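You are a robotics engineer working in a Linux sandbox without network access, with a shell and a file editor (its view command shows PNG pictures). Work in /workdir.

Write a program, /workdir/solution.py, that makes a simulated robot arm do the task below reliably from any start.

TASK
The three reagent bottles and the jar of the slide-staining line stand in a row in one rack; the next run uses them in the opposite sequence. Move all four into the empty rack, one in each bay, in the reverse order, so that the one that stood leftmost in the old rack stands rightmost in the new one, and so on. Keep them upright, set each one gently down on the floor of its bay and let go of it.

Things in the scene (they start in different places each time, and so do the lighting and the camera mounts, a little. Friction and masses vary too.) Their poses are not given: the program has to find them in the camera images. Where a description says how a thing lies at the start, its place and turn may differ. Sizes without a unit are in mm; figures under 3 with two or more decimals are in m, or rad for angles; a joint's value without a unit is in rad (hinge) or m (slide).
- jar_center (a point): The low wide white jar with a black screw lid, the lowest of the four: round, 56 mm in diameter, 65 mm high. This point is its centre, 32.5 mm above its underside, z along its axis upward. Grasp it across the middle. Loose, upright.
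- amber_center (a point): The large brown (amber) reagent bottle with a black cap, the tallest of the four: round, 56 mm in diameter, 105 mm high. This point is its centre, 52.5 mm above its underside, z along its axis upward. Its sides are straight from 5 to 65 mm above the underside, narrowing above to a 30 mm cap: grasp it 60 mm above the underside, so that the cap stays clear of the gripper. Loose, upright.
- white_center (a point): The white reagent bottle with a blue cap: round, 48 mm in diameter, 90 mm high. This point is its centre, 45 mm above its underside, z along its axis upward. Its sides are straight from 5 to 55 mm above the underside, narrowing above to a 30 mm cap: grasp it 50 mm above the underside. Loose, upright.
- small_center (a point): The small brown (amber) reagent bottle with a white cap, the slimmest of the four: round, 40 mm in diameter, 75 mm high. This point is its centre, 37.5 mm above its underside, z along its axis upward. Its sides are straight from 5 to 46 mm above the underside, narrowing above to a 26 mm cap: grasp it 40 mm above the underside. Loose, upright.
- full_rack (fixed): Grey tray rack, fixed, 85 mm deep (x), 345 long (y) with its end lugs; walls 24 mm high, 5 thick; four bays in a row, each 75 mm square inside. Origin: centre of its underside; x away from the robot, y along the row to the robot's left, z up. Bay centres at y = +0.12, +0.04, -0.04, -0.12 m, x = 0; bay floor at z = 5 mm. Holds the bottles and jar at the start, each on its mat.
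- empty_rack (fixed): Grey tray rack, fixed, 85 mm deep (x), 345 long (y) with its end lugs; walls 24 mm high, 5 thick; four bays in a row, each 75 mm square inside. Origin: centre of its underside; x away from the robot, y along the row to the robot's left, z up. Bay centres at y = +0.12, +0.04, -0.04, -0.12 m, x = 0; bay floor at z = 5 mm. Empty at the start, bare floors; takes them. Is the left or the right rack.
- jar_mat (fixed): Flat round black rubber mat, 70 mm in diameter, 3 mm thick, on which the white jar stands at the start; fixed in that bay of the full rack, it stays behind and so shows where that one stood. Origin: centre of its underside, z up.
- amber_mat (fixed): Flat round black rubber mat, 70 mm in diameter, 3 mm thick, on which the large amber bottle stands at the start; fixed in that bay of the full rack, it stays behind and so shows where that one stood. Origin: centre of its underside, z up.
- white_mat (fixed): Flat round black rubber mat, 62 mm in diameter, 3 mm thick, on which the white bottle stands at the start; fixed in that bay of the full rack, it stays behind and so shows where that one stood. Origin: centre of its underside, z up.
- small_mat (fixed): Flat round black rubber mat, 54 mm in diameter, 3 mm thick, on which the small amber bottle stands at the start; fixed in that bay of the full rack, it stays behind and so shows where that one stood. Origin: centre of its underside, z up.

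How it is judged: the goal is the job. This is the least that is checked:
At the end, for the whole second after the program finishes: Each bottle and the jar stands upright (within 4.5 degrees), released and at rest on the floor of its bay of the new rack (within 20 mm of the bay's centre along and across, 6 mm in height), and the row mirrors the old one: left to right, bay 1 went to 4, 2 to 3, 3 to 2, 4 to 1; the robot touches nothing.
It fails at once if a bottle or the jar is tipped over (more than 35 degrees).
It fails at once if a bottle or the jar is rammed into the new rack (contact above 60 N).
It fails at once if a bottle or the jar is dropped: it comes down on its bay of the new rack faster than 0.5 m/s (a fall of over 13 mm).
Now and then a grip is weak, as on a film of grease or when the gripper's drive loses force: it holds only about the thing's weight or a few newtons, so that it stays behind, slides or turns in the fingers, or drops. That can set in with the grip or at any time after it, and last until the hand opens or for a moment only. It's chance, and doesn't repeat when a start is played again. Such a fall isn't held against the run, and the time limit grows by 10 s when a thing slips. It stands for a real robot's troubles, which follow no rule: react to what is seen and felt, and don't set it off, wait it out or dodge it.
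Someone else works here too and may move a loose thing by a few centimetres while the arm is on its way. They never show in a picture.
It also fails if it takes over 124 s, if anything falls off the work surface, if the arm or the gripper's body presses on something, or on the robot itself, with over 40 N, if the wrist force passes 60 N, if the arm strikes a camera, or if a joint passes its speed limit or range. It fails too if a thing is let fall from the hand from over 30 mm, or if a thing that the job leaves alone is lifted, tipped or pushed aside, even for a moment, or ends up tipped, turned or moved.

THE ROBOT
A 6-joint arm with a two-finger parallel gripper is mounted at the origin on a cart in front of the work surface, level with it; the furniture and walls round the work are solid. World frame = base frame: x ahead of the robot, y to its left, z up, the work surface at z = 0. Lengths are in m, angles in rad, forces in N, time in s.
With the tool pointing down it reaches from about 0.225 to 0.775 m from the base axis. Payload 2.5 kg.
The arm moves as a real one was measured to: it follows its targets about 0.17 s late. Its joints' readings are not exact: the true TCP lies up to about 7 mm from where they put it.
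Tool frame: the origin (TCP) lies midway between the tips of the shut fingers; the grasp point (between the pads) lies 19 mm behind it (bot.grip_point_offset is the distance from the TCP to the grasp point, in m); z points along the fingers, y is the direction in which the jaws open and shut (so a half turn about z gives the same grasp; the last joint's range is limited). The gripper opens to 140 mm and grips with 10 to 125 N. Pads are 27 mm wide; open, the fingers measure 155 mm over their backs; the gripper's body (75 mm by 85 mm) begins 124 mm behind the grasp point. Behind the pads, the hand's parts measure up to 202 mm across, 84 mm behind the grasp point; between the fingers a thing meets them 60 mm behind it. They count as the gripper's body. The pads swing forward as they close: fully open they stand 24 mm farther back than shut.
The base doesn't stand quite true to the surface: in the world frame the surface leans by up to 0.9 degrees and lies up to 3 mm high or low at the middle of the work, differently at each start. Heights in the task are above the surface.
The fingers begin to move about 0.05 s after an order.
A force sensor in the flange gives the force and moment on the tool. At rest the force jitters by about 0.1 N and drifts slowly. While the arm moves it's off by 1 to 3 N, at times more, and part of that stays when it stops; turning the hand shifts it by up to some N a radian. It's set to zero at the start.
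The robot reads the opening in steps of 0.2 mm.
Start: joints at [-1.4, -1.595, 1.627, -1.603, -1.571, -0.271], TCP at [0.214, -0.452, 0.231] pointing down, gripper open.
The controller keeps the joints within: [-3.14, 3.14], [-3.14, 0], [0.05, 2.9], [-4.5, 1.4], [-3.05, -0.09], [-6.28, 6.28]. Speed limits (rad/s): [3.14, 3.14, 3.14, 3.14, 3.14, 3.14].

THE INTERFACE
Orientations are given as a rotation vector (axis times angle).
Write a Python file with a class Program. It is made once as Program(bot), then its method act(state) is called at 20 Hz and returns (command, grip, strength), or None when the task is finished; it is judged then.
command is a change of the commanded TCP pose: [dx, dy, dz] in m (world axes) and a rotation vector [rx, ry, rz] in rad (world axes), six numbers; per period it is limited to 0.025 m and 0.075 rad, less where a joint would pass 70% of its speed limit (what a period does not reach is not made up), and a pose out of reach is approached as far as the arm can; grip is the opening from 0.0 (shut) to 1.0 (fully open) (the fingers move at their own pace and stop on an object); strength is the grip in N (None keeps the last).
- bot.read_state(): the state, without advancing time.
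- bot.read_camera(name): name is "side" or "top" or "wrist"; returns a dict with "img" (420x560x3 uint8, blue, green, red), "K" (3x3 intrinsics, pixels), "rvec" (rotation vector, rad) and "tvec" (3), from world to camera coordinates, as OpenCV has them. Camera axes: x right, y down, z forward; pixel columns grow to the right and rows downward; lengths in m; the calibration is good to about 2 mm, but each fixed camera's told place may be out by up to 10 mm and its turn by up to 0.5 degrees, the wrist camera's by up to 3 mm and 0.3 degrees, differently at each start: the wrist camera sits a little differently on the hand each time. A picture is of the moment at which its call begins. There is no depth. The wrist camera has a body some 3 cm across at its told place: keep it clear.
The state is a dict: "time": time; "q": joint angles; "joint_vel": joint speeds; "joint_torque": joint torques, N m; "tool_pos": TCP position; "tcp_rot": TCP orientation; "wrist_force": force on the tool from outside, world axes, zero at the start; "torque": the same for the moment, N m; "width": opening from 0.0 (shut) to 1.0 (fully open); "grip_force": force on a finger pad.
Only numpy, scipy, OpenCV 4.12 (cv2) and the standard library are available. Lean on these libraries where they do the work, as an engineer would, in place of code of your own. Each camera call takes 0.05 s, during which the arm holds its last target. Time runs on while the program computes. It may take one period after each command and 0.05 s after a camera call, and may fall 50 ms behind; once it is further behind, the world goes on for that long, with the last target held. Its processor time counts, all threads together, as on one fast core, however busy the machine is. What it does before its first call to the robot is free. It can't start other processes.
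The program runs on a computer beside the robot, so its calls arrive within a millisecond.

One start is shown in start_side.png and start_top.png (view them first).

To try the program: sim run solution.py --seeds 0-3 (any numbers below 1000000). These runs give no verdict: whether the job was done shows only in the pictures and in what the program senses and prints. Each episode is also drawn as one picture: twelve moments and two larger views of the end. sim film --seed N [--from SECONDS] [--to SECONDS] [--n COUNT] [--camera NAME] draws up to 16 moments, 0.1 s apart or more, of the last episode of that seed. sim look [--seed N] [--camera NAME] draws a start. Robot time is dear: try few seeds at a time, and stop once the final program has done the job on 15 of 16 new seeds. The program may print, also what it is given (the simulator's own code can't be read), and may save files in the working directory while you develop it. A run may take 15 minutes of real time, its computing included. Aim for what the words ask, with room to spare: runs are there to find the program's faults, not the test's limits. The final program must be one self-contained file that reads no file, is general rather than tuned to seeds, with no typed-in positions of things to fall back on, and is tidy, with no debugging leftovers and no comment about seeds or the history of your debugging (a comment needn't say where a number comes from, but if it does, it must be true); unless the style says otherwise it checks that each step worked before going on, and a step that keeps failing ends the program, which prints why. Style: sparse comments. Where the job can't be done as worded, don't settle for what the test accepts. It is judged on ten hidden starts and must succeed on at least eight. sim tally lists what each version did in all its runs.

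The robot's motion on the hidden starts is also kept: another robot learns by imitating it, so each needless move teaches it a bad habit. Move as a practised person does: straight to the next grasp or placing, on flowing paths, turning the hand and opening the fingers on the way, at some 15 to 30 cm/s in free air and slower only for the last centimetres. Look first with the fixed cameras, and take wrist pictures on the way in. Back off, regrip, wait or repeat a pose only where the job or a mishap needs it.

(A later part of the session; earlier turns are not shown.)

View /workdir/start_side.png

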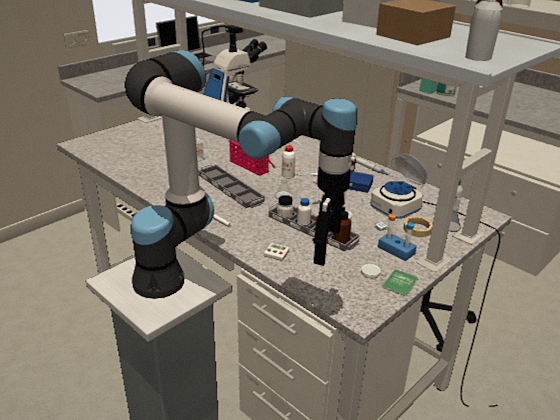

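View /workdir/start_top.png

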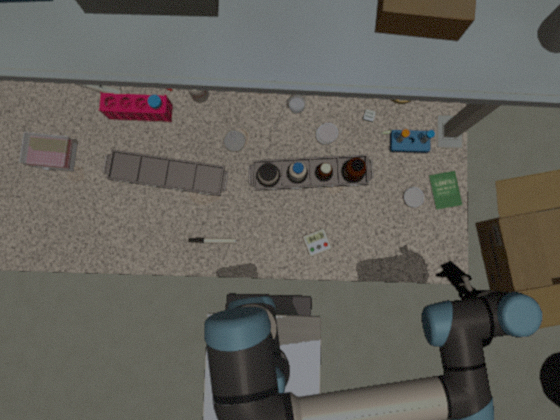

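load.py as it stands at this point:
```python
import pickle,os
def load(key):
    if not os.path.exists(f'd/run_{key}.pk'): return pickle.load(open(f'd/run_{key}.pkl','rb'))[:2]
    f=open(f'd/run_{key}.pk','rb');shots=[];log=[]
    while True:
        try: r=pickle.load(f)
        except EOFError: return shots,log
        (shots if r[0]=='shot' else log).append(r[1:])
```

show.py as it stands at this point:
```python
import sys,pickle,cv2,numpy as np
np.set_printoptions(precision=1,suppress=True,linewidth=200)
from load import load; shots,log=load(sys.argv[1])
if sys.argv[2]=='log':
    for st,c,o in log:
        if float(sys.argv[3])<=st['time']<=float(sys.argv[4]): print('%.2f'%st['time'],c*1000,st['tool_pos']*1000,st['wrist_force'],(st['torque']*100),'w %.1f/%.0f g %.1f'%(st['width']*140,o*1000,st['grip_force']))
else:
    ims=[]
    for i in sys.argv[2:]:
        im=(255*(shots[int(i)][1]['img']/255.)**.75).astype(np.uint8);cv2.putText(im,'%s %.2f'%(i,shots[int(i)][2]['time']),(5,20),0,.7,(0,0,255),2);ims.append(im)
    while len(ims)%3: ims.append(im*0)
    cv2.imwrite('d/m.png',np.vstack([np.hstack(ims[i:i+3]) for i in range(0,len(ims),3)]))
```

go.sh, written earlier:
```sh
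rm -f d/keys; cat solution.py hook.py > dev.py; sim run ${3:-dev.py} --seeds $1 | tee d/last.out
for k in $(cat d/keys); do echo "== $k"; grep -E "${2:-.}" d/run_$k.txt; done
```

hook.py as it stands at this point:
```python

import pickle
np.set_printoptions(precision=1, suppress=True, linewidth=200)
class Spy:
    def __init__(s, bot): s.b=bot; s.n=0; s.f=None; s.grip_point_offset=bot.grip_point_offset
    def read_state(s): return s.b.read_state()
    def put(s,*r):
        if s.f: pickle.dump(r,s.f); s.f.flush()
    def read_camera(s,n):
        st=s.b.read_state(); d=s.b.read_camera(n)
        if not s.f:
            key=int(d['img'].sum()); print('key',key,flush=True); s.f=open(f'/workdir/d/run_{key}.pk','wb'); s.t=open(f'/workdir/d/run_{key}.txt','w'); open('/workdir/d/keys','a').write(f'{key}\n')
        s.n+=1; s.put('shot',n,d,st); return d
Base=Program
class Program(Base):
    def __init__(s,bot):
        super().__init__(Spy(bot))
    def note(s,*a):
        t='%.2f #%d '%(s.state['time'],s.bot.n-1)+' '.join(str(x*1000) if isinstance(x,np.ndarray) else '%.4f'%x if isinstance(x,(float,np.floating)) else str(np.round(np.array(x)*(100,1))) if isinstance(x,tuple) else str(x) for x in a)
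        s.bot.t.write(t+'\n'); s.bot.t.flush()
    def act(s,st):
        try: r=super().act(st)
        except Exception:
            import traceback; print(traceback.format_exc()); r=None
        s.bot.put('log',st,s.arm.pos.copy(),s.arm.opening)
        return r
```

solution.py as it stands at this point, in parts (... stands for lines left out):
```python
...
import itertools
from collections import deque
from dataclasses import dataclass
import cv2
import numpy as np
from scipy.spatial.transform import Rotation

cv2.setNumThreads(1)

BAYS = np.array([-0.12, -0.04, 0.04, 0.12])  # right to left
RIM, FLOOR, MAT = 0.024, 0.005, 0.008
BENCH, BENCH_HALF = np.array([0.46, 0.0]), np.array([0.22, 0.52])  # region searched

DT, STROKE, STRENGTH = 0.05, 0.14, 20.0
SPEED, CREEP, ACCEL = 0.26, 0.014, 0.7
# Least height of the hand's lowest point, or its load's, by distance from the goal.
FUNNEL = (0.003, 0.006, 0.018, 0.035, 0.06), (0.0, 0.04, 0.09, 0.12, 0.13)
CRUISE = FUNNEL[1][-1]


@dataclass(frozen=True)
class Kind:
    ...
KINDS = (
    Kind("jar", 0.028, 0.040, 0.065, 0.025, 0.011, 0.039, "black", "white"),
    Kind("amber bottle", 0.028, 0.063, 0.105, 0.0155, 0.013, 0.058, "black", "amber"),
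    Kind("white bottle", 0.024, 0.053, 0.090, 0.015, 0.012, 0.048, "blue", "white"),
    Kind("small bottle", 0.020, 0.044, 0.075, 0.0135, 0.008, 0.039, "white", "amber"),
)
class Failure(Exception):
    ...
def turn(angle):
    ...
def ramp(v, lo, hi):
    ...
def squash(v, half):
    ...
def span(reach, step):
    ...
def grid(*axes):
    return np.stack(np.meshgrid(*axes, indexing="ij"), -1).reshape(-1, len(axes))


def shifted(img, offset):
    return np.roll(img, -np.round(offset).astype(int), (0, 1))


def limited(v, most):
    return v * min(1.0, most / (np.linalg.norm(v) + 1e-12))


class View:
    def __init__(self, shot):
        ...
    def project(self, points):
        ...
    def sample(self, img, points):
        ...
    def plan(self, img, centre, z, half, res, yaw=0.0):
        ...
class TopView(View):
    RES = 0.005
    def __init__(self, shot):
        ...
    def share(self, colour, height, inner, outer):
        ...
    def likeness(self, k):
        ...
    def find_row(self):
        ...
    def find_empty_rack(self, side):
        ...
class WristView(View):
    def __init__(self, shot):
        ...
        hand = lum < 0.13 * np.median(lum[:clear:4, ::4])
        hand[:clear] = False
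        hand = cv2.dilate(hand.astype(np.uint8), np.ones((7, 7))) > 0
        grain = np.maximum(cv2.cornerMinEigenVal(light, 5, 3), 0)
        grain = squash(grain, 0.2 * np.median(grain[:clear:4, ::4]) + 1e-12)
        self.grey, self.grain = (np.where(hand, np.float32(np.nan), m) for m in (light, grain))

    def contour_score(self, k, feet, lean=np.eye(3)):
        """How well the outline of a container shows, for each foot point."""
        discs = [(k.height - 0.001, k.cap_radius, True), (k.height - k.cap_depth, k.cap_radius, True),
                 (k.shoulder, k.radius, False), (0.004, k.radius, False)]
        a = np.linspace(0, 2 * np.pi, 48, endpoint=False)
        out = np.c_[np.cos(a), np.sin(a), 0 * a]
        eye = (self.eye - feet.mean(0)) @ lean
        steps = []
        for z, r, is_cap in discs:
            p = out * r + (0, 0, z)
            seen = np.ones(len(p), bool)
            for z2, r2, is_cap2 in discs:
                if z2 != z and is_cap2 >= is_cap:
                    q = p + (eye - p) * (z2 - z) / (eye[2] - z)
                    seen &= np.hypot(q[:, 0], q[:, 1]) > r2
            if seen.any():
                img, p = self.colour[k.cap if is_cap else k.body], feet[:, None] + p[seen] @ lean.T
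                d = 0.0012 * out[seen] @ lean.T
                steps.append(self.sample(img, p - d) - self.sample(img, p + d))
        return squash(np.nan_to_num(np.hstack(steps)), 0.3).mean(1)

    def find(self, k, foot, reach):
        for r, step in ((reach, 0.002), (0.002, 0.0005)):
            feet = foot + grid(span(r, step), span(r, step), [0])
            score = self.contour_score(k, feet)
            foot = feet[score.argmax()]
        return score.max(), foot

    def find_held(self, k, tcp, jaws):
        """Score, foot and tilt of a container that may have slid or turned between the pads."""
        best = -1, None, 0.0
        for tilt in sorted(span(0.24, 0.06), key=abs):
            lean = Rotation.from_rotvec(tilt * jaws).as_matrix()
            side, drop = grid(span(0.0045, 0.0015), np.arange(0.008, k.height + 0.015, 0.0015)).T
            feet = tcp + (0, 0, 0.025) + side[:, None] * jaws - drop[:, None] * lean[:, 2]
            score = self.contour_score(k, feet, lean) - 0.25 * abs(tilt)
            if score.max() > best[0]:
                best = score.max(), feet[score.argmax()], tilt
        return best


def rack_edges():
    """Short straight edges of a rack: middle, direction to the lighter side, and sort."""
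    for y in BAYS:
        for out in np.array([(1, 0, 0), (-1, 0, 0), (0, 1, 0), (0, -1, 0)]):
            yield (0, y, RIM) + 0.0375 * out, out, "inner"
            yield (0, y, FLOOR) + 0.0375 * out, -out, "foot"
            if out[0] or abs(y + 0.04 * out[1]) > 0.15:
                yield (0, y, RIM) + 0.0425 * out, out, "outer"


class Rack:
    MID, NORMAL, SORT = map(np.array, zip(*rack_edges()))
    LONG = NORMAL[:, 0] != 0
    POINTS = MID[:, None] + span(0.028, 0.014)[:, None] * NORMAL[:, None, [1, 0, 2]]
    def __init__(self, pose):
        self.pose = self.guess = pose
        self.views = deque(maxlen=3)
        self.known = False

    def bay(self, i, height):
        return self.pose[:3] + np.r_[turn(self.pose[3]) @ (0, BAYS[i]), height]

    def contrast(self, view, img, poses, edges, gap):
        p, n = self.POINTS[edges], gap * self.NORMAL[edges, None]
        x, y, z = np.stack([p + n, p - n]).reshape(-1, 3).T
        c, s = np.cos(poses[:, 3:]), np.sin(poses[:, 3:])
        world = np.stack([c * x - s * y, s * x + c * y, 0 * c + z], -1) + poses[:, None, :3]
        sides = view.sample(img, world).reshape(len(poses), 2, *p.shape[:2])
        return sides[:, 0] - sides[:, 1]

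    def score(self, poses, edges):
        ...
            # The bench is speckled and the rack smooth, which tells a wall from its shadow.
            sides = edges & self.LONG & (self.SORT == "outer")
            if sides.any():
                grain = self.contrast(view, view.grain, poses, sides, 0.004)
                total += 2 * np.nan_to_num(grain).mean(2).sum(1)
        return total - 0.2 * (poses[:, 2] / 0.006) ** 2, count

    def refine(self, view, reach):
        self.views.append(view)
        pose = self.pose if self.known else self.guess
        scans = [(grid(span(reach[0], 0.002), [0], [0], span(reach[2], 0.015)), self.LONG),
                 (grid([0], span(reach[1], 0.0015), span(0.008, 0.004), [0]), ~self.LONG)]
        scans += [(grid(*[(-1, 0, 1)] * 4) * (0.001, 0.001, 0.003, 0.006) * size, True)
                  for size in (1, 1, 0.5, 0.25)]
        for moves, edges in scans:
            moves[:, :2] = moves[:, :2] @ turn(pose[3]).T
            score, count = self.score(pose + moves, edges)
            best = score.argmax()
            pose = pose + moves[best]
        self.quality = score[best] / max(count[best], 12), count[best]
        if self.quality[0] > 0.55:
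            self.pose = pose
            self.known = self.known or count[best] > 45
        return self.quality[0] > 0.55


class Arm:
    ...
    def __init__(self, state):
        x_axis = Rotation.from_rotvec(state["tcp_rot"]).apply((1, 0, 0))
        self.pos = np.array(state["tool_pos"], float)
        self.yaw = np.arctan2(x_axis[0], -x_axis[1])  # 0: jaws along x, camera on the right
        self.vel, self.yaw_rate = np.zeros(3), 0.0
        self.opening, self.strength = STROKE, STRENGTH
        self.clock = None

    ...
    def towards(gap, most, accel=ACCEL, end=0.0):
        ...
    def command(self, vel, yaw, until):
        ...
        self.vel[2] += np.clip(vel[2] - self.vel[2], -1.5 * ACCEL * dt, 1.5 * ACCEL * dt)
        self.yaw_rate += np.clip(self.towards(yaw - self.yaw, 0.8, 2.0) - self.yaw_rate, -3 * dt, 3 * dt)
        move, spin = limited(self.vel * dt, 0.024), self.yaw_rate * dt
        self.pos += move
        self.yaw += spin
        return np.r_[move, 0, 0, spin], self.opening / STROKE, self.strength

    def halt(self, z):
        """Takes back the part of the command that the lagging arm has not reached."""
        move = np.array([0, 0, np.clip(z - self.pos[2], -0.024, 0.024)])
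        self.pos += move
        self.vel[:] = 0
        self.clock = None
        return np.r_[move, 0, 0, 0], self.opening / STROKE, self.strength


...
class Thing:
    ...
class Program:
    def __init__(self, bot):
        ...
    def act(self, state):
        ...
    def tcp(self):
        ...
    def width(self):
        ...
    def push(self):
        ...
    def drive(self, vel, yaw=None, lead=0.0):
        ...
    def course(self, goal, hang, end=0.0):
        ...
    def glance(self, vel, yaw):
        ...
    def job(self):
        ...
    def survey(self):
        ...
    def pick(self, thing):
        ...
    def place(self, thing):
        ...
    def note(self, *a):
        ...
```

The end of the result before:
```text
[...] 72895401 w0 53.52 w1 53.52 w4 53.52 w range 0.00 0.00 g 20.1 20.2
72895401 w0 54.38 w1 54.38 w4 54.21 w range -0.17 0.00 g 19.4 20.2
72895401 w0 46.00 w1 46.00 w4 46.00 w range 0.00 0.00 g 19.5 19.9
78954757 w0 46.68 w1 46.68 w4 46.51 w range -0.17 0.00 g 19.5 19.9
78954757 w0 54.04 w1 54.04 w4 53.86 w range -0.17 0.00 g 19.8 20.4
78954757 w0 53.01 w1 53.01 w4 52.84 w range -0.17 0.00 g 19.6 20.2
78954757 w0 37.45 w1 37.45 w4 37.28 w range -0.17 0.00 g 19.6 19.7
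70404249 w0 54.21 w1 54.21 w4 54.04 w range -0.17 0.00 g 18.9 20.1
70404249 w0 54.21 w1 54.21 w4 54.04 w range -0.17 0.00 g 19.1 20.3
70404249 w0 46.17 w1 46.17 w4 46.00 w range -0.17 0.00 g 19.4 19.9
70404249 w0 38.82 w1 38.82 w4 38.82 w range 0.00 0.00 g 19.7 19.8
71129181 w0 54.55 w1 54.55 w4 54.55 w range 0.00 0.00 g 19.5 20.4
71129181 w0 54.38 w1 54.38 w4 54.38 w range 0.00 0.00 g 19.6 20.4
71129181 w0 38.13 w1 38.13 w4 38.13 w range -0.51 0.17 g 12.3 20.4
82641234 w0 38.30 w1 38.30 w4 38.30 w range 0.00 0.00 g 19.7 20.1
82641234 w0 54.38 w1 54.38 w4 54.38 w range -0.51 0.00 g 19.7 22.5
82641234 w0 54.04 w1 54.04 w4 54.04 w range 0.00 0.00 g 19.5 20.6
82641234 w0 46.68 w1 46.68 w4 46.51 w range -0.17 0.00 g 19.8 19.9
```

```bash
cd /workdir; python3 - <<'E'
s=open('solution.py').read()
s=s.replace('''DT, STROKE, STRENGTH = 0.05, 0.14, 20.0
SPEED, CREEP, ACCEL = 0.26, 0.014, 0.7''','''DT, STROKE = 0.05, 0.14
GRIP, FIRM_GRIP = 20.0, 45.0
SPEED, CREEP, ACCEL = 0.26, 0.014, 0.7
CEILING = 0.172  # TCP height that keeps the wrist below the shelf
SEEN = 0.33  # least outline score of a container
TRIES = 5''')
s=s.replace("STROKE, STRENGTH","STROKE, GRIP")
# outline score: cap and body must both show
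s=s.replace("        steps = []\n        for z, r, is_cap in discs:","        steps = {True: [], False: []}\n        for z, r, is_cap in discs:")
s=s.replace("steps.append(self.sample","steps[is_cap].append(self.sample")
s=s.replace("        return squash(np.nan_to_num(np.hstack(steps)), 0.3).mean(1)",
"""        cap, body = (squash(np.nan_to_num(np.hstack(part)), 0.3).mean(1) if part else 0 * feet[:, 0]
                     for part in steps.values())
        return np.sqrt(np.maximum(cap, 0) * np.maximum(body, 0))""")
a=s.index("    def find_held");b=s.index("def rack_edges")
s=s[:a]+'''    def find_held(self, k, pivot, jaws):
        """Score and foot of a container that may have slid or turned between the pads."""
        side, drop = grid(span(0.001, 0.001), np.arange(k.grasp - 0.012, k.height + 0.012, 0.001)).T
        best = -1, None
        for tilt in span(0.24, 0.06):
            lean = Rotation.from_rotvec(tilt * jaws).as_matrix()
            feet = pivot + side[:, None] * jaws - drop[:, None] * lean[:, 2]
            score = self.contour_score(k, feet, lean) - 0.05 * np.sqrt(abs(tilt) / 0.06)
            if score.max() > best[0]:
                best = score.max(), feet[score.argmax()]
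        return best


'''+s[b:]
s=s.replace('''    def contrast(self''','''    def local(self, point):
        return turn(-self.pose[3]) @ (point - self.pose[:3])[:2]

    def contrast(self''')
s=s.replace('''    def refine(self, view, reach):
        self.views.append(view)
        pose = self.pose if self.known else self.guess
''','''    def refine(self, view, start=None, reach=(0.004, 0.003, 0.015)):
        """Fits the pose to the latest views, searching round `start` in x, y and yaw."""
        self.views.append(view)
        pose = self.pose if start is None else start
''')
s=s.replace('''        if self.quality[0] > 0.55:
            self.pose = pose
            self.known = self.known or count[best] > 45
        return self.quality[0] > 0.55
''','''        if score[best] > 0.6 * max(count[best], 12):
            self.pose = pose
            self.known |= count[best] > 20
''')
a=s.index("    def halt(self")
s=s[:a]+'''    def halt(self, at):
        """Takes back the part of the command that the lagging arm has not reached."""
        move = limited(at - self.pos, 0.024)
        self.pos += move
        self.vel[:], self.yaw_rate, self.clock = 0, 0.0, None
        return np.r_[move, 0, 0, 0], self.opening / STROKE, self.strength


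@dataclass
class Thing:
    kind: Kind
    start: int
    foot: np.ndarray = None
    missing: bool = False
    tries: int = 0

    @property
    def bay(self):
        return len(BAYS) - 1 - self.start


class Program:
    def __init__(self, bot):
        self.bot = bot
        self.state = bot.read_state()
        self.arm = Arm(self.state)
        self.forces = deque(maxlen=8)
        self.old = self.new = None
        self.held = np.zeros(3)  # from the TCP to the load's foot, for a hand at yaw 0
        self.steps = self.job()

    def act(self, state):
        self.state = state
        self.forces.append(state["wrist_force"][2])
        try:
            return next(self.steps, None)
        except Failure as why:
            print("Stopped:", why)
            return None

    # Sensing

    @property
    def tcp(self):
        return np.asarray(self.state["tool_pos"])

    @property
    def width(self):
        return self.state["width"] * STROKE

    @property
    def jaws(self):
        return Rotation.from_rotvec(self.state["tcp_rot"]).apply((0, -1, 0))

    @property
    def hand(self):
        return Rotation.from_rotvec((0, 0, np.arctan2(self.jaws[1], self.jaws[0])))

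    def push(self):
        """Recent rise of the upward force on the hand."""
        return self.forces[-1] - np.median(list(self.forces)[:4])

    def empty_handed(self, k):
        return self.state["grip_force"] < 1 and self.width < 2 * k.radius - 0.008

    def wrist(self):
        self.state = self.bot.read_state()
        return WristView(self.bot.read_camera("wrist"))

    def nearest_rack(self, point):
        return min(self.old, self.new, key=lambda r: np.max(np.abs(r.local(point)) - (0.04, 0.16)))

    def grounded(self, point):
        rack = self.nearest_rack(point)
        inside = (np.abs(rack.local(point)) < (0.04, 0.16)).all()
        return np.r_[point[:2], rack.pose[2] + inside * (MAT if rack is self.old else FLOOR)]

    def at_home(self, thing):
        return not thing.missing and apart(thing.foot, self.new.bay(thing.bay, 0)) < 0.016

    def survey(self):
        for _ in range(3):
            top = TopView(self.bot.read_camera("top"))
            row_score, old, order = top.find_row()
            rack_score, new = top.find_empty_rack(-np.sign(old[1]))
            self.note("survey", row_score, rack_score, old, new, [k.name for k in order])
            if row_score > 0.5 and rack_score > 0.6:
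                self.old, self.new = Rack(old), Rack(new)
                return [Thing(kind, i) for i, kind in enumerate(order)]
        raise Failure("the top camera does not show the filled rack and the empty one")

    def spot(self, thing, view):
        """Updates where the thing stands, and with it the old rack."""
        score, foot = view.find(thing.kind, thing.foot, 0.036)
        self.note("spot", thing.kind.name, score, foot - thing.foot)
        if score < SEEN:
            return False
        if thing.tries == 1:
            if thing.start == 0:
                shift = foot - self.old.bay(0, 0)
                self.old.refine(view, self.old.pose + (*shift[:2], 0, 0), (0.012, 0.006, 0.06))
            else:
                self.old.refine(view)
            self.note("old", self.old.pose, self.old.quality)
        thing.foot = view.find(thing.kind, self.grounded(foot), 0.004)[1]
        return True

    def check_load(self, k, view):
        """Updates how the load sits in the hand, and returns how far it has slid down."""
        pivot = self.tcp + self.hand.apply((*self.held[:2], self.bot.grip_point_offset))
        score, foot = view.find_held(k, pivot, self.jaws)
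        slid = self.held[2] - (foot - self.tcp)[2] if score > SEEN else 0.0
        self.note("load", score, slid, foot - self.tcp - self.hand.apply(self.held), self.width, self.state["grip_force"])
        if abs(slid) > 0.004:
            self.held[2] -= slid
        return slid

    # Moving

    def drive(self, vel=(0, 0, 0), yaw=None, lead=0.0):
        until = self.bot.read_state()["time"] + DT + lead
        return self.arm.command(np.asarray(vel, float), self.arm.yaw if yaw is None else yaw, until)

    def course(self, goal, hang=0.0, end=0.0, descent=SPEED):
        """Velocity for going up, over and down to the goal, with a load `hang` below the TCP."""
        arm = self.arm
        d = apart(goal, arm.pos)
        bench = max(self.old.pose[2], self.new.pose[2])
        least = np.interp(d, *FUNNEL)
        z = goal[2]
        if least > 0:
            glide = min(arm.pos[2], bench + CRUISE + 0.3 * (d - 0.06)) if d > 0.06 else z
            z = max(z, glide, bench + min(least + hang, CEILING))
        clear = least == 0 or arm.pos[2] - hang - bench > min(least - 0.02, 0.065)
        rise = arm.towards(z - arm.pos[2], SPEED, end=0.0 if least else end)
        vel = np.r_[arm.towards((goal - arm.pos)[:2] * clear, SPEED), max(rise, -descent)]
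        return limited(vel, 1.1 * SPEED)

    def glance(self, vel, yaw):
        """Takes a wrist picture on the move, commanding ahead to bridge the pause."""
        yield self.drive(vel, yaw, DT / 2)
        return self.wrist()

    def go_to(self, goal, yaw=None):
        while np.linalg.norm(goal - self.tcp) > 0.004:
            yield self.drive(self.course(goal), yaw)

    def stop(self):
        at = self.tcp + 0.5 * (self.arm.pos - self.tcp)
        for _ in range(5):
            yield self.arm.halt(at)

    def open_hand(self, k):
        self.arm.opening, self.arm.strength = 2 * k.radius + 0.036, GRIP
        yield self.arm.halt(self.tcp)
        for _ in range(30):
            if self.width > 2 * k.radius + 0.014:
                return
            yield self.drive()
        raise Failure("the gripper does not open")

    # The job

    def job(self):
        # Working from the right keeps the wrist camera's side of both racks free.
        todo, done = deque(self.survey()), []
        while todo:
            thing = todo[0]
            if thing.foot is None:
                thing.foot = self.old.bay(thing.start, MAT)
            if thing.missing:
                yield from self.search(thing)
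            if self.at_home(thing):
                done.append(todo.popleft())
                continue
            thing.tries += 1
            if thing.tries > TRIES:
                raise Failure(f"the {thing.kind.name} is not in its bay after {TRIES} tries")
            if (yield from self.pick(thing)):
                yield from self.carry(thing)
                if thing.missing:  # its fall may have disturbed those already placed
                    for other in [t for t in done if apart(t.foot, thing.foot) < 0.1]:
                        other.missing = True
                        done = [t for t in done if t is not other]
                        todo.insert(1, other)
        yield from self.go_to(np.r_[self.arm.pos[:2], self.new.pose[2] + CRUISE])

    def search(self, thing):
        """Looks for a thing round the place where it was last known to be."""
        k = thing.kind
        for shift in (None, 0.0, 0.09, -0.07):
            if shift is not None:
                yield from self.go_to(np.r_[thing.foot[:2] + (0, shift), self.new.pose[2] + CEILING])
            elif apart(self.tcp, thing.foot) > 0.03:
                continue
            view = self.wrist()
            tiles = [(0, 0, 0)] if shift is None else grid(span(0.06, 0.06), span(0.06, 0.06) + shift, [0])
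            finds = [view.find(k, self.grounded(thing.foot + tile), 0.032) for tile in tiles]
            foot = max(finds, key=lambda find: find[0])[1]
            score, foot = view.find(k, self.grounded(foot), 0.006)
            self.note("SEARCH", shift, score, foot - thing.foot)
            if score > SEEN + 0.1:
                thing.foot, thing.missing = foot, False
                return
        raise Failure(f"the {k.name} is not to be seen standing: it has tipped over or is gone")

    def pick(self, thing):
        arm, k = self.arm, thing.kind
        above = k.grasp - self.bot.grip_point_offset
        seen, checked, misses = False, False, 0
        while True:
            goal = thing.foot + (0, 0, above)
            far, high = apart(goal, self.tcp), self.tcp[2] - goal[2]
            if seen and far + abs(high) < 0.005:
                break
            if self.tcp[2] > 0.08:
                arm.opening = 2 * k.radius + 0.036
            wait = (0, 0, min(k.height + 0.01 - above, max(high, 0)) * (not seen))
            vel, yaw = self.course(goal + wait), self.nearest_rack(goal).pose[3]
            if far < 0.055 and not seen:
                seen = self.spot(thing, (yield from self.glance(vel, yaw)))
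                checked, misses = high < 0.06, misses + (not seen)
                if misses > 5:
                    thing.missing = True
                    return False
            elif seen and not checked and far + high < 0.1:
                checked = True
                self.spot(thing, (yield from self.glance(vel, yaw)))
            elif far < 0.02 and self.push() > 12:
                self.note("BUMP")
                yield arm.halt(self.tcp + (0, 0, 0.01))
                yield from self.go_to(np.r_[arm.pos[:2], CRUISE])
                thing.missing = True
                return False
            else:
                yield self.drive(vel, yaw)
        # Closing no further than this, fingers that slide off the body don't snag the cap.
        arm.opening = 2 * k.radius - 0.012
        for _ in range(10):
            yield self.drive(self.course(goal))
            if self.state["grip_force"] > 0.8 * GRIP:
                break
        score, foot = self.wrist().find(k, thing.foot, 0.012)
        self.note("closed", self.width, self.state["grip_force"], score, foot - thing.foot)
        if self.state["grip_force"] < 0.8 * GRIP or abs(self.width - 2 * k.radius + 0.002) > 0.005:
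            self.note("BAD GRASP")
            yield from self.open_hand(k)
            return False
        if score > SEEN:
            thing.foot = foot
        self.held = self.hand.inv().apply(thing.foot - self.tcp)
        if np.linalg.norm(self.held[:2]) > 0.009:
            self.note("OFF CENTRE")
            yield from self.open_hand(k)
            return False
        return True

    def carry(self, thing):
        """Takes the held thing to its bay, or back down if it slips as it is lifted."""
        arm, k = self.arm, thing.kind
        origin, width = thing.foot, self.width
        slipped, back, due, knocks = False, False, np.inf, 0
        rack_looks = [] if self.new.known else [0.15, 0.085, 0.03]
        load_looks, misses = [] if rack_looks else [0.09], 0
        while True:
            floor = origin if back else self.new.bay(thing.bay, FLOOR)
            goal = floor - self.hand.apply(self.held)
            hang, far = -self.held[2], apart(goal, self.tcp)
            high = self.tcp[2] - goal[2]
            margin = (0.01 if slipped else 0.006) if back or self.new.known else 0.1
            aim = goal + (0, 0, min(margin, max(arm.pos[2] - goal[2], -0.02)) if far < 0.01 else margin)
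            vel = self.course(aim, hang, CREEP, 0.08 if slipped and high < 0.06 else SPEED)
            low = margin < 0.1 and far < 0.02 and arm.pos[2] < goal[2] + margin + 0.001
            if low:
                vel[2] = -CREEP
            yaw = self.new.pose[3] if self.tcp[2] - hang > 0.04 and not back else None

            if self.empty_handed(k):
                self.note("LOST")
                thing.foot, thing.missing = self.grounded(self.tcp), True
                yield from self.stop()
                yield from self.open_hand(k)
                return
            if far < 0.02 and (self.push() > (3.5 if high < 0.014 else 8) or high < -0.01):
                self.note("touch", high, self.push())
                if high > 0.008:
                    yield arm.halt(self.tcp)
                    high -= self.check_load(k, self.wrist())
                if high <= 0.01:
                    break
                knocks += 1
                self.note("KNOCK")
                if knocks > 2:
                    raise Failure(f"something is in the way of the {k.name} in its bay")
                for _ in range(16):
                    yield self.drive(self.course(goal + (0, 0, 0.1), hang))
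                back, self.new.known, rack_looks = False, False, [np.inf] * 3
            elif not slipped and (abs(self.width - width) > 0.0003 or abs(self.state["grip_force"] - GRIP) > 2.5):
                self.note("SLIP", self.width - width, self.state["grip_force"])
                slipped, arm.strength, due = True, FIRM_GRIP, 0.0
                lifting = apart(arm.pos, origin) < 0.02 < far
                if lifting or far < 0.03:
                    yield from self.stop()
                    slid = self.check_load(k, self.wrist())
                    back = lifting and (slid > 0.004 or self.state["grip_force"] < 0.5 * GRIP)
                    due = self.state["time"] + 0.3
            elif rack_looks and not back and far < rack_looks[0] and high > 0.06:
                rack_looks.pop(0)
                view = yield from self.glance(vel, yaw)
                self.new.refine(view, self.new.guess, (0.05, 0.035, 0.06))
                self.note("new", self.new.pose, self.new.quality)
                if not rack_looks:
                    self.check_load(k, view)
                    if not self.new.known:
                        rack_looks, misses = [0.01], misses + 1
                        if misses > 5:
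                            raise Failure("the wrist camera does not show the empty rack")
            elif self.state["time"] > due and not low or load_looks and far < load_looks[0] and high > 0.06:
                load_looks = []
                self.check_load(k, (yield from self.glance(vel, yaw)))
                due = self.state["time"] + 0.3 if slipped else np.inf
            else:
                yield self.drive(vel, yaw)

        yield from self.open_hand(k)
        view = self.wrist()
        score, foot = view.find(k, floor, 0.02)
        self.note("placed", score, foot - floor)
        thing.foot, thing.missing = (foot, False) if score > SEEN else (floor, True)
        if not back and thing.bay > 0:
            self.new.refine(view)
            self.note("new", self.new.pose, self.new.quality)

    def note(self, *a):
        pass
'''
s=s.replace('''def limited(''','''def apart(a, b):
    return np.hypot(a[0] - b[0], a[1] - b[1])


def limited(''')
open('solution.py','w').write(s)
E
cat > t5.py <<'E'
from solution import *
from load import load
import re,sys
np.set_printoptions(precision=2,suppress=True,linewidth=200)
# true vs false outline scores
for key in (72895401,78954757,70404249,71129181,82641234):
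    shots,_=load(key);txt=open(f'd/run_{key}.txt').read();T={};Fl={}
    for m in re.finditer(r'#(\d+) find (jar|\w+ bottle)',txt):
        _,d,st=shots[int(m[1])];v=WristView(d);k=[k for k in KINDS if k.name==m[2]][0]
        c=np.r_[st['tool_pos'][:2],.012]
        for kk in KINDS:
            f=[v.find(kk,c+t,.032) for t in grid(span(.06,.06),span(.06,.06),[0])];s,p=max(f,key=lambda f:f[0])
            if kk is k:
                T.setdefault(k.name,[]).append(s); Fl.setdefault(k.name,[]).extend(x for x,q in f if apart(p,q)>.03)
            elif txt.index(kk.name+' 0.')<m.start() and not any(1 for _ in []): Fl.setdefault(kk.name,[]).append(s)
    print(key,{n:(np.array(T[n]),round(float(max(Fl[n])),2)) for n in T})
E
python3 t5.py; bash go.sh 21
```

```text
72895401 {'small bottle': (array([0.3 , 0.51], dtype=float32), 0.2), 'amber bottle': (array([0.48, 0.43], dtype=float32), 0.17), 'jar': (array([0.54, 0.6 ], dtype=float32), 0.2), 'white bottle': (array([0.65, 0.64], dtype=float32), 0.1)}
78954757 {'white bottle': (array([0.47, 0.64], dtype=float32), 0.22), 'jar': (array([0.57, 0.62], dtype=float32), 0.24), 'amber bottle': (array([0.56, 0.67], dtype=float32), 0.19), 'small bottle': (array([0.74, 0.6 ], dtype=float32), 0.14)}
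70404249 {'amber bottle': (array([0.6, 0.6], dtype=float32), 0.19), 'jar': (array([0.59, 0.63], dtype=float32), 0.22), 'white bottle': (array([0.6 , 0.62], dtype=float32), 0.14), 'small bottle': (array([0.57, 0.6 ], dtype=float32), 0.2)}
71129181 {'jar': (array([0.52, 0.62], dtype=float32), 0.37), 'amber bottle': (array([0.62, 0.61], dtype=float32), 0.21), 'small bottle': (array([0.69, 0.68], dtype=float32), 0.18), 'white bottle': (array([0.63, 0.68], dtype=float32), 0.1)}
82641234 {'small bottle': (array([0.56, 0.68], dtype=float32), 0.23), 'jar': (array([0.58, 0.59], dtype=float32), 0.24), 'amber bottle': (array([0.61, 0.59], dtype=float32), 0.14), 'white bottle': (array([0.7 , 0.71], dtype=float32), 0.11)}
seed 21: ran (34.53 s, 0.07 s of it while the program computed)
  peaks (forces smoothed over 0.04 s; joint_speed as a share of its limit): {'wrist_N': 17.42, 'joint_speed': 0.39}
  printed:
    key 75081736
    Stopped: the jar is not to be seen standing: it has tipped over or is gone
seed 21 drawn, picture: /workdir/pics/film_16_21.png
1 run
== 75081736
0.00 #0 survey 0.7900 1.6699 [ 545.   285.     0.  -174.5] [ 487.6 -241.8    0.  -157.1] ['small bottle', 'amber bottle', 'white bottle', 'jar']
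2.92 #1 spot small bottle 0.6867 [-7. -8.  0.]
2.92 #1 old [ 533.8  273.9    0.2 -150.5] [91. 11.]
3.12 #2 spot small bottle 0.7120 [-0.5  0.   0. ]
3.12 #2 old [ 535.   272.4    8.2 -155. ] [103.  22.]
3.83 #3 closed 0.0380 19.5001 0.7049 [-1.5  0.5  0. ]
5.03 #4 new [ 486.1 -257.8   -1.5 -172.1] [73. 10.]
5.33 #5 new [ 487.2 -256.7    8.7 -154.1] [106.  26.]
5.58 #6 new [ 486.9 -257.2   10.2 -155.6] [108.  44.]
5.58 #6 load 0.6405 0.0026 [-0.   0.  -2.6] 0.0380 19.7054
6.62 #6 touch -0.0001 15.2627
6.78 #7 placed 0.7118 [ 1.  -0.5  0. ]
6.78 #7 new [ 486.9 -257.2    9.5 -154.1] [107.  51.]
8.68 #8 spot amber bottle 0.6778 [0.  3.5 0. ]
8.68 #8 old [ 535.7  274.     7.  -159.5] [101.  42.]
8.82 #9 spot amber bottle 0.6313 [0. 1. 0.]
8.82 #9 old [ 536.3  274.2    7.2 -162.5] [100.  56.]
9.62 #10 closed 0.0545 19.7626 0.7196 [-1.  0.  0.]
9.82 #10 SLIP -0.0009 21.7597
10.07 #11 load 0.7009 0.0024 [ 0.   0.  -2.4] 0.0522 51.8392
10.47 #12 load 0.7040 0.0024 [ 0.  -0.  -2.4] 0.0522 51.8429
10.88 #13 load 0.6766 0.0024 [-0.   0.  -2.4] 0.0522 51.8491
11.28 #14 load 0.6285 0.0014 [-0.  -0.  -1.4] 0.0522 51.8544
11.68 #15 load 0.6584 0.0014 [-0.   0.  -1.4] 0.0522 51.8522
12.07 #16 load 0.6629 0.0014 [ 0.  -0.  -1.4] 0.0522 51.8512
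12.47 #17 load 0.6780 0.0014 [-0.  -0.  -1.4] 0.0522 51.8456
12.88 #18 load 0.5879 0.0024 [ 0.   0.  -2.4] 0.0522 51.8407
13.53 #18 touch 0.0026 9.3051
13.68 #19 placed 0.6283 [1. 1. 0.]
13.68 #19 new [ 486.6 -257.4    9.2 -155.6] [106.  54.]
16.07 #20 spot white bottle 0.6540 [-1.  3.  0.]
16.07 #20 old [ 536.   274.     7.5 -161. ] [97. 74.]
16.27 #21 spot white bottle 0.6913 [0.  0.5 0. ]
16.27 #21 old [ 536.1  274.5    7.8 -161. ] [98. 77.]
16.98 #22 closed 0.0453 20.1236 0.7536 [-1.5  0.5  0. ]
17.32 #22 SLIP 0.0005 9.8206
17.57 #23 load 0.6345 0.0025 [-0.  -0.  -2.5] 0.0434 50.5650
17.98 #24 load 0.6114 0.0044 [-0.5 -3.1 -4.4] 0.0434 50.5591
18.38 #25 load 0.5550 -0.0009 [-0.  -0.   0.9] 0.0434 50.5635
18.77 #26 load 0.5645 -0.0019 [0.  0.  1.9] 0.0434 50.5641
19.18 #27 load 0.4438 -0.0080 [1.4 2.5 8. ] 0.0434 50.5644
19.57 #28 load 0.4110 0.0000 [ 1.4  2.5 -0. ] 0.0434 50.5656
19.98 #29 load 0.4593 0.0061 [-0.  -0.  -6.1] 0.0434 50.5668
20.38 #30 load 0.4804 -0.0020 [ 0. -0.  2.] 0.0434 50.5627
20.77 #31 load 0.4894 -0.0020 [0. 0. 2.] 0.0434 50.5661
21.43 #31 touch 0.0053 8.4249
21.57 #32 placed 0.4519 [0.5 2.5 0. ]
21.57 #32 new [ 486.2 -258.1   11.5 -155.6] [103.  53.]
24.62 #33 spot jar 0.5947 [ 0.5 -1.   0. ]
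24.62 #33 old [ 536.2  275.2    7.3 -162.5] [99. 78.]
24.88 #34 spot jar 0.5952 [0.  0.5 0. ]
24.88 #34 old [ 536.   275.3    7.3 -161. ] [102.  70.]
25.52 #35 closed 0.0539 19.8635 0.5731 [-1.5  0.5  0. ]
28.93 #36 load 0.2817 0.0000 [0.7 4.3 3.8] 0.0539 20.1668
30.07 #36 touch 0.0017 4.0329
30.23 #37 placed 0.1831 [-2. 21.  0.]
30.27 #38 SEARCH None 0.1767 [-2.5 21.5  0. ]
31.27 #39 SEARCH 0.0000 0.1603 [29. 62.  0.]
32.08 #40 SEARCH 0.0900 0.2098 [ 84.5 116.   -5. ]
33.17 #41 SEARCH -0.0700 0.1543 [0. 3. 0.]
```

```bash
cd /workdir; python3 show.py 75081736 22 27 32 35 36 37 39 40 41; python3 show.py 75081736 log 9.5 10.1;python3 show.py 75081736 log 16.9 17.6; python3 show.py 75081736 log 29.4 30.3
```

View /workdir/d/m.png

```text
9.53 [528.8 237.8  54.5] [528.7 237.8  55.2] [ 0.5 -0.2 -0. ] [ 5.2 -2.2 -1.3] w 69.6/44 g 0.0
9.57 [528.8 237.8  54.5] [528.7 237.8  54.8] [-0.3  0.1  0.8] [  2.5 -34.8  -1.3] w 57.1/44 g 1.2
9.62 [528.8 237.8  60.4] [529.1 237.8  55.1] [-1.1 -2.1  6.7] [-28.8  49.4   2. ] w 54.5/44 g 19.8
9.72 [528.8 237.8  66.9] [529.1 237.8  55.1] [-1.  -1.6  6.2] [-31.5  41.6   1.4] w 54.5/44 g 19.8
9.78 [528.8 237.8  76.1] [528.7 237.8  55.6] [ 0.3 -0.9 -3.5] [ 4.5 -0.7 -1.2] w 54.4/44 g 20.2
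9.82 [528.6 237.8  67. ] [528.4 237.8  57.9] [ 0.9 -1.1 -4.1] [-3.  -1.6 -2.1] w 53.7/44 g 21.8
9.88 [528.6 237.8  67. ] [528.4 237.8  62.4] [ 0.4 -0.6 -3.4] [-1.6  6.4 -2.3] w 52.2/44 g 51.8
9.93 [528.6 237.8  67. ] [528.9 237.9  66.2] [ 1.  -0.6 -0.2] [ 4.7 -8.9 -3.3] w 52.2/44 g 51.8
9.97 [528.6 237.8  67. ] [528.9 237.9  67.3] [ 0.7 -0.8 -2.1] [ 2.1 -1.2 -1.5] w 52.2/44 g 51.8
10.03 [528.6 237.8  67. ] [528.6 237.8  67.2] [ 0.5 -0.1 -2.4] [ 2.7  1.  -2.8] w 52.2/44 g 51.8
10.07 [528.6 237.8  69.7] [528.5 237.8  67. ] [ 0.3 -0.1 -3. ] [ 0.9  0.7 -3.2] w 52.2/44 g 51.8
16.93 [541.8 316.7  45. ] [541.7 316.7  45.3] [ 0.2 -0.4  0.1] [ 5.7 -2.7 -1.6] w 49.2/36 g 0.0
16.98 [541.8 316.7  50.9] [541.9 316.7  45.4] [-0.7 -1.2  5.2] [-16.1  38.   -0.9] w 45.3/36 g 20.1
17.07 [541.8 316.7  57.4] [541.9 316.7  45.4] [-0.6 -0.9  4.2] [-12.7  34.9  -2. ] w 45.3/36 g 20.0
17.12 [541.8 316.7  66.6] [541.6 316.6  46. ] [ 0.5 -0.7 -1.7] [ 3.7 -1.2 -2.1] w 45.1/36 g 19.9
17.18 [541.8 316.7  78.4] [541.4 316.6  48.5] [ 0.8 -0.7 -2.1] [ 3.6 -1.2 -1.9] w 45.1/36 g 19.9
17.23 [541.8 316.7  91.4] [541.4 316.5  53.1] [ 0.9 -0.3 -1.9] [ 3.5 -1.4 -2.8] w 45.1/36 g 19.9
17.27 [541.8 316.7 104.4] [541.5 316.5  59.9] [ 0.5 -0.5 -2.4] [ 2.6 -1.1 -3.2] w 45.1/36 g 19.8
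17.32 [541.7 316.6  86.6] [541.6 316.6  68.8] [ 0.2 -1.4 -2.4] [ 2.4 -0.7 -3.4] w 45.8/36 g 9.8
17.38 [541.7 316.6  86.6] [541.8 316.7  79.3] [-0.1 -0.3 -0.4] [ 0.7  0.  -2.3] w 43.4/36 g 50.6
17.43 [541.7 316.6  86.6] [542.6 317.   86.8] [ 0.4 -0.4  3.3] [ 6.  -8.8 -3.1] w 43.4/36 g 50.6
17.48 [541.7 316.6  86.6] [542.5 316.9  88.3] [ 0.6 -0.7 -0.1] [ 2.3 -0.7 -1.8] w 43.4/36 g 50.6
17.52 [541.7 316.6  86.6] [542.  316.8  87.8] [ 0.4 -0.6 -0.9] [ 2.3  0.5 -1.7] w 43.4/36 g 50.6
17.57 [541.7 316.6  89.2] [541.7 316.7  87.2] [ 0.3 -0.3 -1. ] [ 2.2 -0.4 -2.5] w 43.4/36 g 50.6
29.43 [ 469.4 -377.1   51.9] [ 469.6 -376.1   86.8] [ 0.5 -1.4 -2.3] [-4.  -0.3 -3.4] w 53.9/44 g 20.2
29.48 [ 469.4 -377.1   47.7] [ 469.5 -376.6   76.7] [ 0.7 -0.6 -2.2] [-1.6 -1.1 -4.2] w 53.9/44 g 20.2
29.52 [ 469.4 -377.1   44.8] [ 469.4 -376.8   68. ] [ 0.2 -0.4 -2.2] [-1.5 -1.1 -2.1] w 53.9/44 g 20.2
29.57 [ 469.4 -377.1   43.2] [ 469.3 -376.9   60.6] [ 0.3 -1.3 -2.2] [ 0.2 -0.9 -2.5] w 53.9/44 g 20.2
29.62 [ 469.4 -377.1   42.5] [ 469.2 -376.9   54.7] [ 0.4 -0.3 -1.7] [ 0.1 -0.5 -2.1] w 53.9/44 g 20.2
29.68 [ 469.4 -377.1   41.8] [ 469.2 -376.9   50.2] [ 0.7 -1.2 -2.5] [-0.4  0.3 -2.5] w 53.9/44 g 20.2
29.73 [ 469.4 -377.1   41.1] [ 469.2 -376.9   47. ] [ 0.7 -0.5 -2.3] [ 0.  -0.1 -2. ] w 53.9/44 g 20.2
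29.77 [ 469.4 -377.1   40.4] [ 469.2 -377.    44.9] [ 0.5 -0.8 -2. ] [-0.8 -1.6 -2.2] w 53.9/44 g 20.2
29.82 [ 469.4 -377.1   39.7] [ 469.2 -377.    43.3] [ 0.1 -0.5 -1.4] [ 1.8 -0.3 -2.6] w 53.9/44 g 20.2
29.88 [ 469.4 -377.1   39. ] [ 469.2 -377.    42.2] [-0.2 -0.3 -1.4] [ 1.7 -0.4 -2.2] w 53.9/44 g 20.2
29.93 [ 469.4 -377.1   38.3] [ 469.2 -377.    41.2] [ 0.2 -0.6 -1.2] [ 0.5 -1.5 -1.6] w 53.9/44 g 20.2
29.98 [ 469.4 -377.1   37.6] [ 469.2 -377.    40.4] [ 0.7 -0.3 -1.5] [ 1.3 -0.8 -0.7] w 53.9/44 g 20.2
30.02 [ 469.4 -377.1   36.9] [ 469.3 -377.    39.7] [ 0.5 -0.1 -1.3] [ 1.2 -1.3 -2.2] w 53.9/44 g 20.2
30.07 [ 469.3 -377.    38.9] [ 469.3 -377.    38.9] [-0.1  0.3  2.3] [32.6  9.7 -4. ] w 53.9/92 g 20.5
30.12 [ 469.3 -377.    38.9] [ 469.5 -377.3   38.7] [-1.5  1.9 12.4] [93.8 81.  -3. ] w 53.9/92 g 21.1
30.18 [ 469.3 -377.    38.9] [ 469.4 -377.2   38.3] [ 0.3  0.1 -0.3] [ 3.3  1.4 -1.7] w 63.8/92 g 0.0
30.23 [ 467.5 -376.6   44.8] [ 469.3 -377.    38.3] [ 0.3 -0.5  0.3] [ 1.6  0.7 -3.2] w 76.3/92 g 0.0
```

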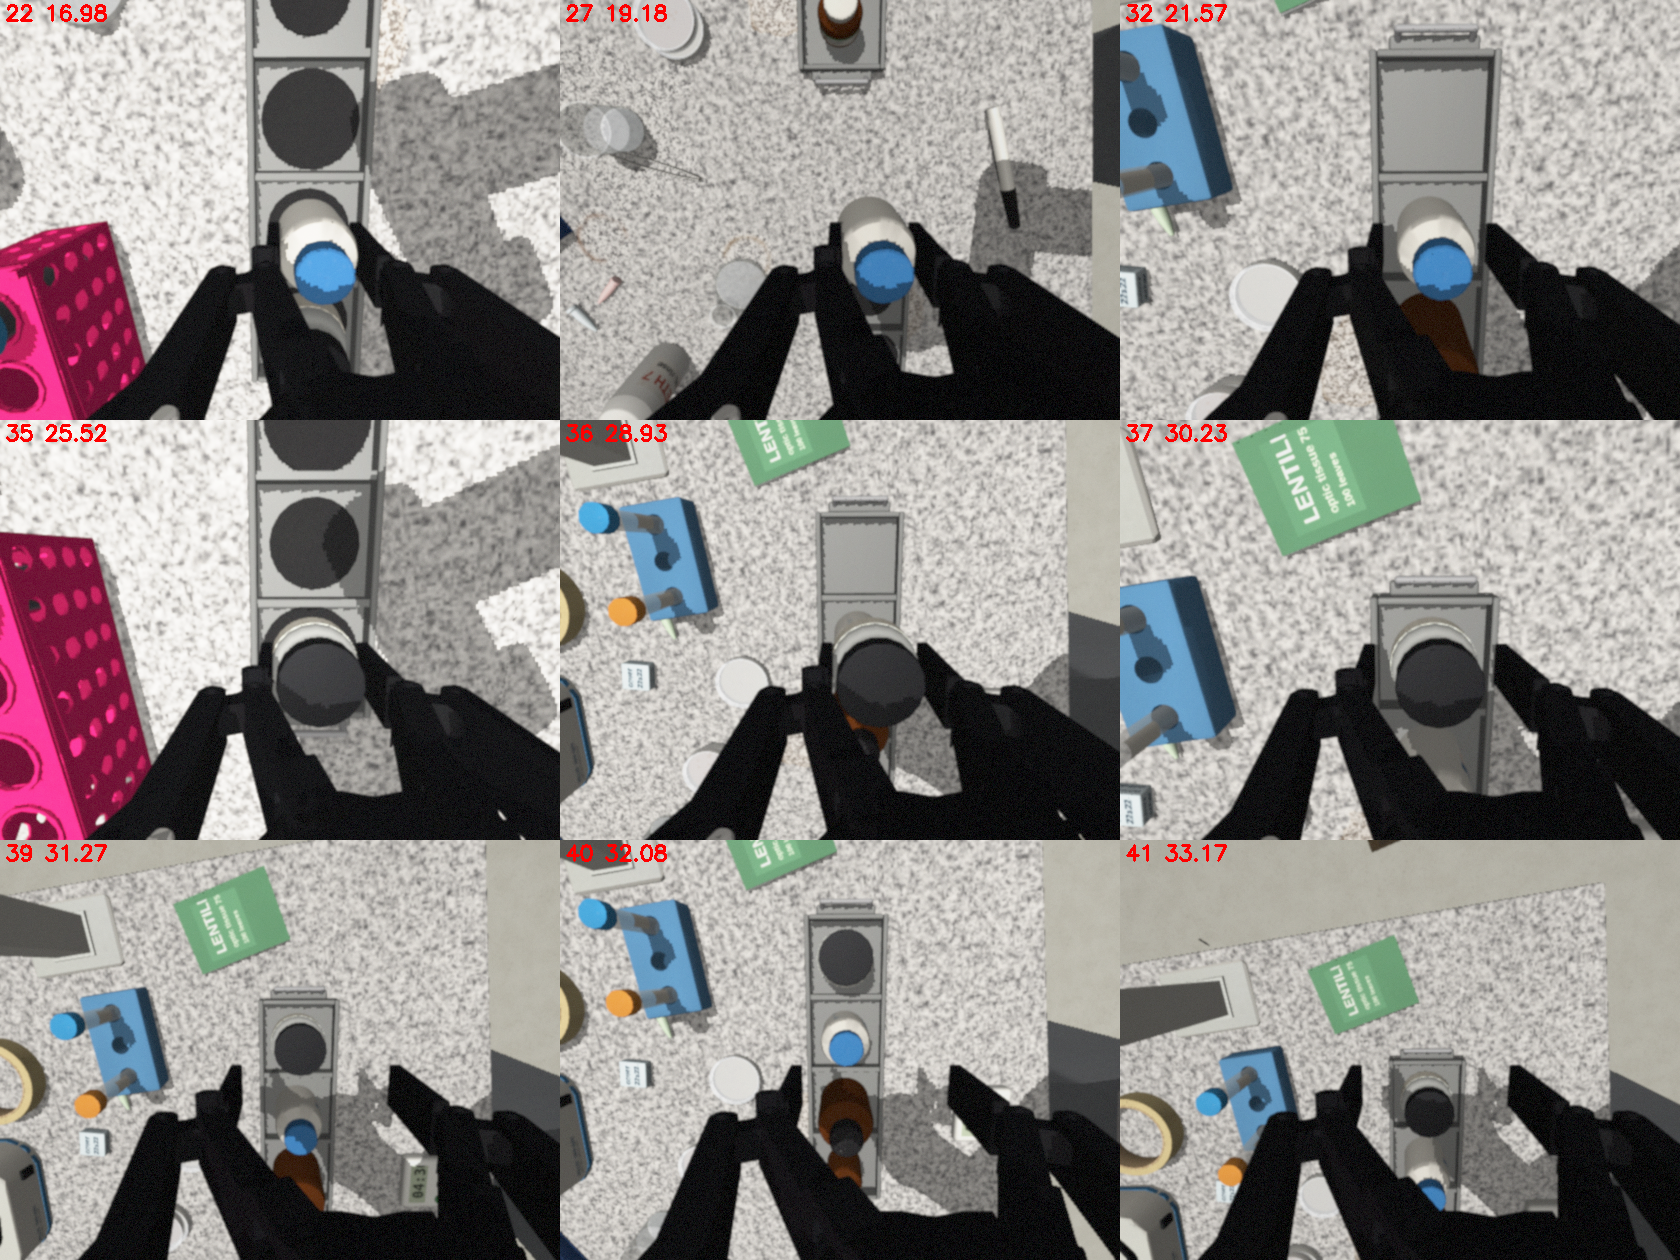

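```bash
cd /workdir; python3 - <<'E'
s=open('solution.py').read()
s=s.replace('''    def contour_score(self, k, feet, lean=np.eye(3)):
        """How well the outline of a container shows, for each foot point."""''','''    def outline(self, k, feet, lean=np.eye(3)):
        """How well the outlines of a container's cap and body show, for each foot point."""''')
s=s.replace('''        cap, body = (squash(np.nan_to_num(np.hstack(part)), 0.3).mean(1) if part else 0 * feet[:, 0]
                     for part in steps.values())
        return np.sqrt(np.maximum(cap, 0) * np.maximum(body, 0))

    def find(self, k, foot, reach):
''','''        return np.array([squash(np.nan_to_num(np.hstack(part)), 0.3).mean(1).clip(0)
                         for part in steps.values()])

    def find(self, k, foot, reach, among_mats):
        """Score and foot of an upright container. A bare mat would pass for a black cap."""
''')
s=s.replace("steps = {True: [], False: []}","steps = {True: [], False: []}")
s=s.replace("            score = self.contour_score(k, feet)\n","            cap, body = self.outline(k, feet)\n            score = np.sqrt(cap * body) if among_mats else 0.65 * cap + 0.35 * body\n")
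s=s.replace("score = self.contour_score(k, feet, lean) - 0.05 * np.sqrt(abs(tilt) / 0.06)","score = (0.65, 0.35) @ self.outline(k, feet, lean) - 0.3 * np.sqrt(abs(tilt))")
s=s.replace('''    def grounded(self, point):
        rack = self.nearest_rack(point)
        inside = (np.abs(rack.local(point)) < (0.04, 0.16)).all()
        return np.r_[point[:2], rack.pose[2] + inside * (MAT if rack is self.old else FLOOR)]
''','''    def find(self, view, k, near, reach):
        """Score and foot of a container standing on whatever is there near the given place."""
        rack = self.nearest_rack(near)
        ground = MAT * (self.old.outside(near) < 0) + FLOOR * (self.new.outside(near) < 0)
        return view.find(k, np.r_[near[:2], rack.pose[2] + ground], reach, self.old.outside(near) < reach)
''')
s=s.replace("key=lambda r: np.max(np.abs(r.local(point)) - (0.04, 0.16)))","key=lambda rack: rack.outside(point))")
s=s.replace('''    def local(self, point):
        return turn(-self.pose[3]) @ (point - self.pose[:3])[:2]
''','''    def outside(self, point):
        return np.max(np.abs(turn(-self.pose[3]) @ (point - self.pose[:3])[:2]) - (0.04, 0.16))
''')
s=s.replace("view.find(thing.kind, thing.foot, 0.036)","self.find(view, thing.kind, thing.foot, 0.036)")
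s=s.replace("view.find(thing.kind, self.grounded(foot), 0.004)","self.find(view, thing.kind, foot, 0.004)")
s=s.replace("view.find(k, self.grounded(thing.foot + tile), 0.032)","self.find(view, k, thing.foot + tile, 0.032)")
s=s.replace("view.find(k, self.grounded(foot), 0.006)","self.find(view, k, foot, 0.006)")
s=s.replace("self.wrist().find(k, thing.foot, 0.012)","self.find(self.wrist(), k, thing.foot, 0.012)")
s=s.replace("view.find(k, floor, 0.02)","self.find(view, k, floor, 0.02)")
s=s.replace("self.grounded(self.tcp), True","self.tcp, True")
a=s.index("    def check_load");b=s.index("    # Moving")
s=s[:a]+'''    def check_load(self, k, view):
        """Measures how far the load has slid down since it was grasped."""
        pivot = self.tcp + self.hand.apply((*self.held[:2], self.bot.grip_point_offset))
        score, foot = view.find_held(k, pivot, self.jaws)
        slid = self.held[2] - (foot - self.tcp)[2]
        self.note("load", score, slid, foot - self.tcp - self.hand.apply(self.held), self.width, self.state["grip_force"])
        if score > SEEN - 0.1:
            self.slid = slid if slid > 0.004 else 0.0

'''+s[b:]
s=s.replace("for a hand at yaw 0\n","for a hand at yaw 0\n        self.slid = 0.0\n")
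s=s.replace("self.held = self.hand.inv().apply(thing.foot - self.tcp)","self.held, self.slid = self.hand.inv().apply(thing.foot - self.tcp), 0.0")
s=s.replace('''goal = floor - self.hand.apply(self.held)
            hang, far = -self.held[2], apart''','''goal = floor - self.hand.apply(self.held) + (0, 0, self.slid)
            hang, far = self.slid - self.held[2], apart''')
s=s.replace("or high < -0.01):","or high < -0.01 - min(self.slid, 0.008)):")
s=s.replace("                    high -= self.check_load(k, self.wrist())","                    high += self.slid\n                    self.check_load(k, self.wrist())\n                    high -= self.slid")
s=s.replace("slid = self.check_load(k, self.wrist())","self.check_load(k, self.wrist())").replace("(slid > 0.004 or self.state","(self.slid > 0 or self.state")
open('solution.py','w').write(s)
E
bash go.sh 21 'SLIP|load|placed|touch|SEARCH|LOST|KNOCK|BAD|OFF|BUMP'; bash go.sh 24 'SLIP|load|placed|touch|SEARCH|LOST|KNOCK|BAD|OFF|BUMP'
```

```text
seed 21: ran (31.37 s, 0.07 s of it while the program computed)
  peaks (forces smoothed over 0.04 s; joint_speed as a share of its limit): {'wrist_N': 17.42, 'joint_speed': 0.39}
  printed:
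    key 75081736
seed 21 drawn, picture: /workdir/pics/film_17_21.png
1 run
== 75081736
5.58 #6 load 0.6444 0.0026 [-0.   0.  -2.6] 0.0380 19.7054
6.62 #6 touch -0.0001 15.2627
6.78 #7 placed 0.7123 [ 1.5 -1.   0. ]
11.78 #11 load 0.6506 0.0014 [ 0.  -0.  -1.4] 0.0544 20.2602
13.03 #11 touch 0.0010 10.6335
13.18 #12 placed 0.6171 [0.5 0.5 0. ]
19.23 #16 load 0.6651 0.0005 [-0.   0.  -0.5] 0.0451 19.8429
20.38 #16 touch 0.0020 3.8038
20.52 #17 placed 0.5684 [1. 2. 0.]
27.88 #21 load 0.2912 0.0015 [-0.  -0.  -1.5] 0.0539 20.1671
29.07 #21 touch 0.0010 10.8358
29.23 #22 placed 0.4667 [1.  0.5 0. ]
seed 24: ran (26.72 s, 0.07 s of it while the program computed)
  peaks (forces smoothed over 0.04 s; joint_speed as a share of its limit): {'wrist_N': 12.71, 'joint_speed': 0.4}
  printed:
    key 71129181
seed 24 drawn, picture: /workdir/pics/film_18_24.png
1 run
== 71129181
5.82 #6 load 0.4569 0.0026 [-0.   0.  -2.6] 0.0544 20.3010
6.57 #6 touch 0.0042 12.4249
6.72 #7 placed 0.5130 [0.5 1.  0. ]
12.42 #11 load 0.6731 -0.0014 [-0.  -0.   1.4] 0.0544 20.1600
13.57 #11 touch 0.0018 7.7845
13.72 #12 placed 0.6361 [0.  0.5 0. ]
17.97 #16 load 0.5805 -0.0015 [-0.   0.   1.5] 0.0381 19.6821
19.52 #16 touch -0.0028 9.4375
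19.67 #17 placed 0.5460 [0. 1. 0.]
22.82 #21 load 0.5439 -0.0004 [-0.   0.   0.4] 0.0457 19.8364
24.42 #21 touch -0.0036 11.8236
24.57 #22 placed 0.4821 [ 0. -2.  0.]
```

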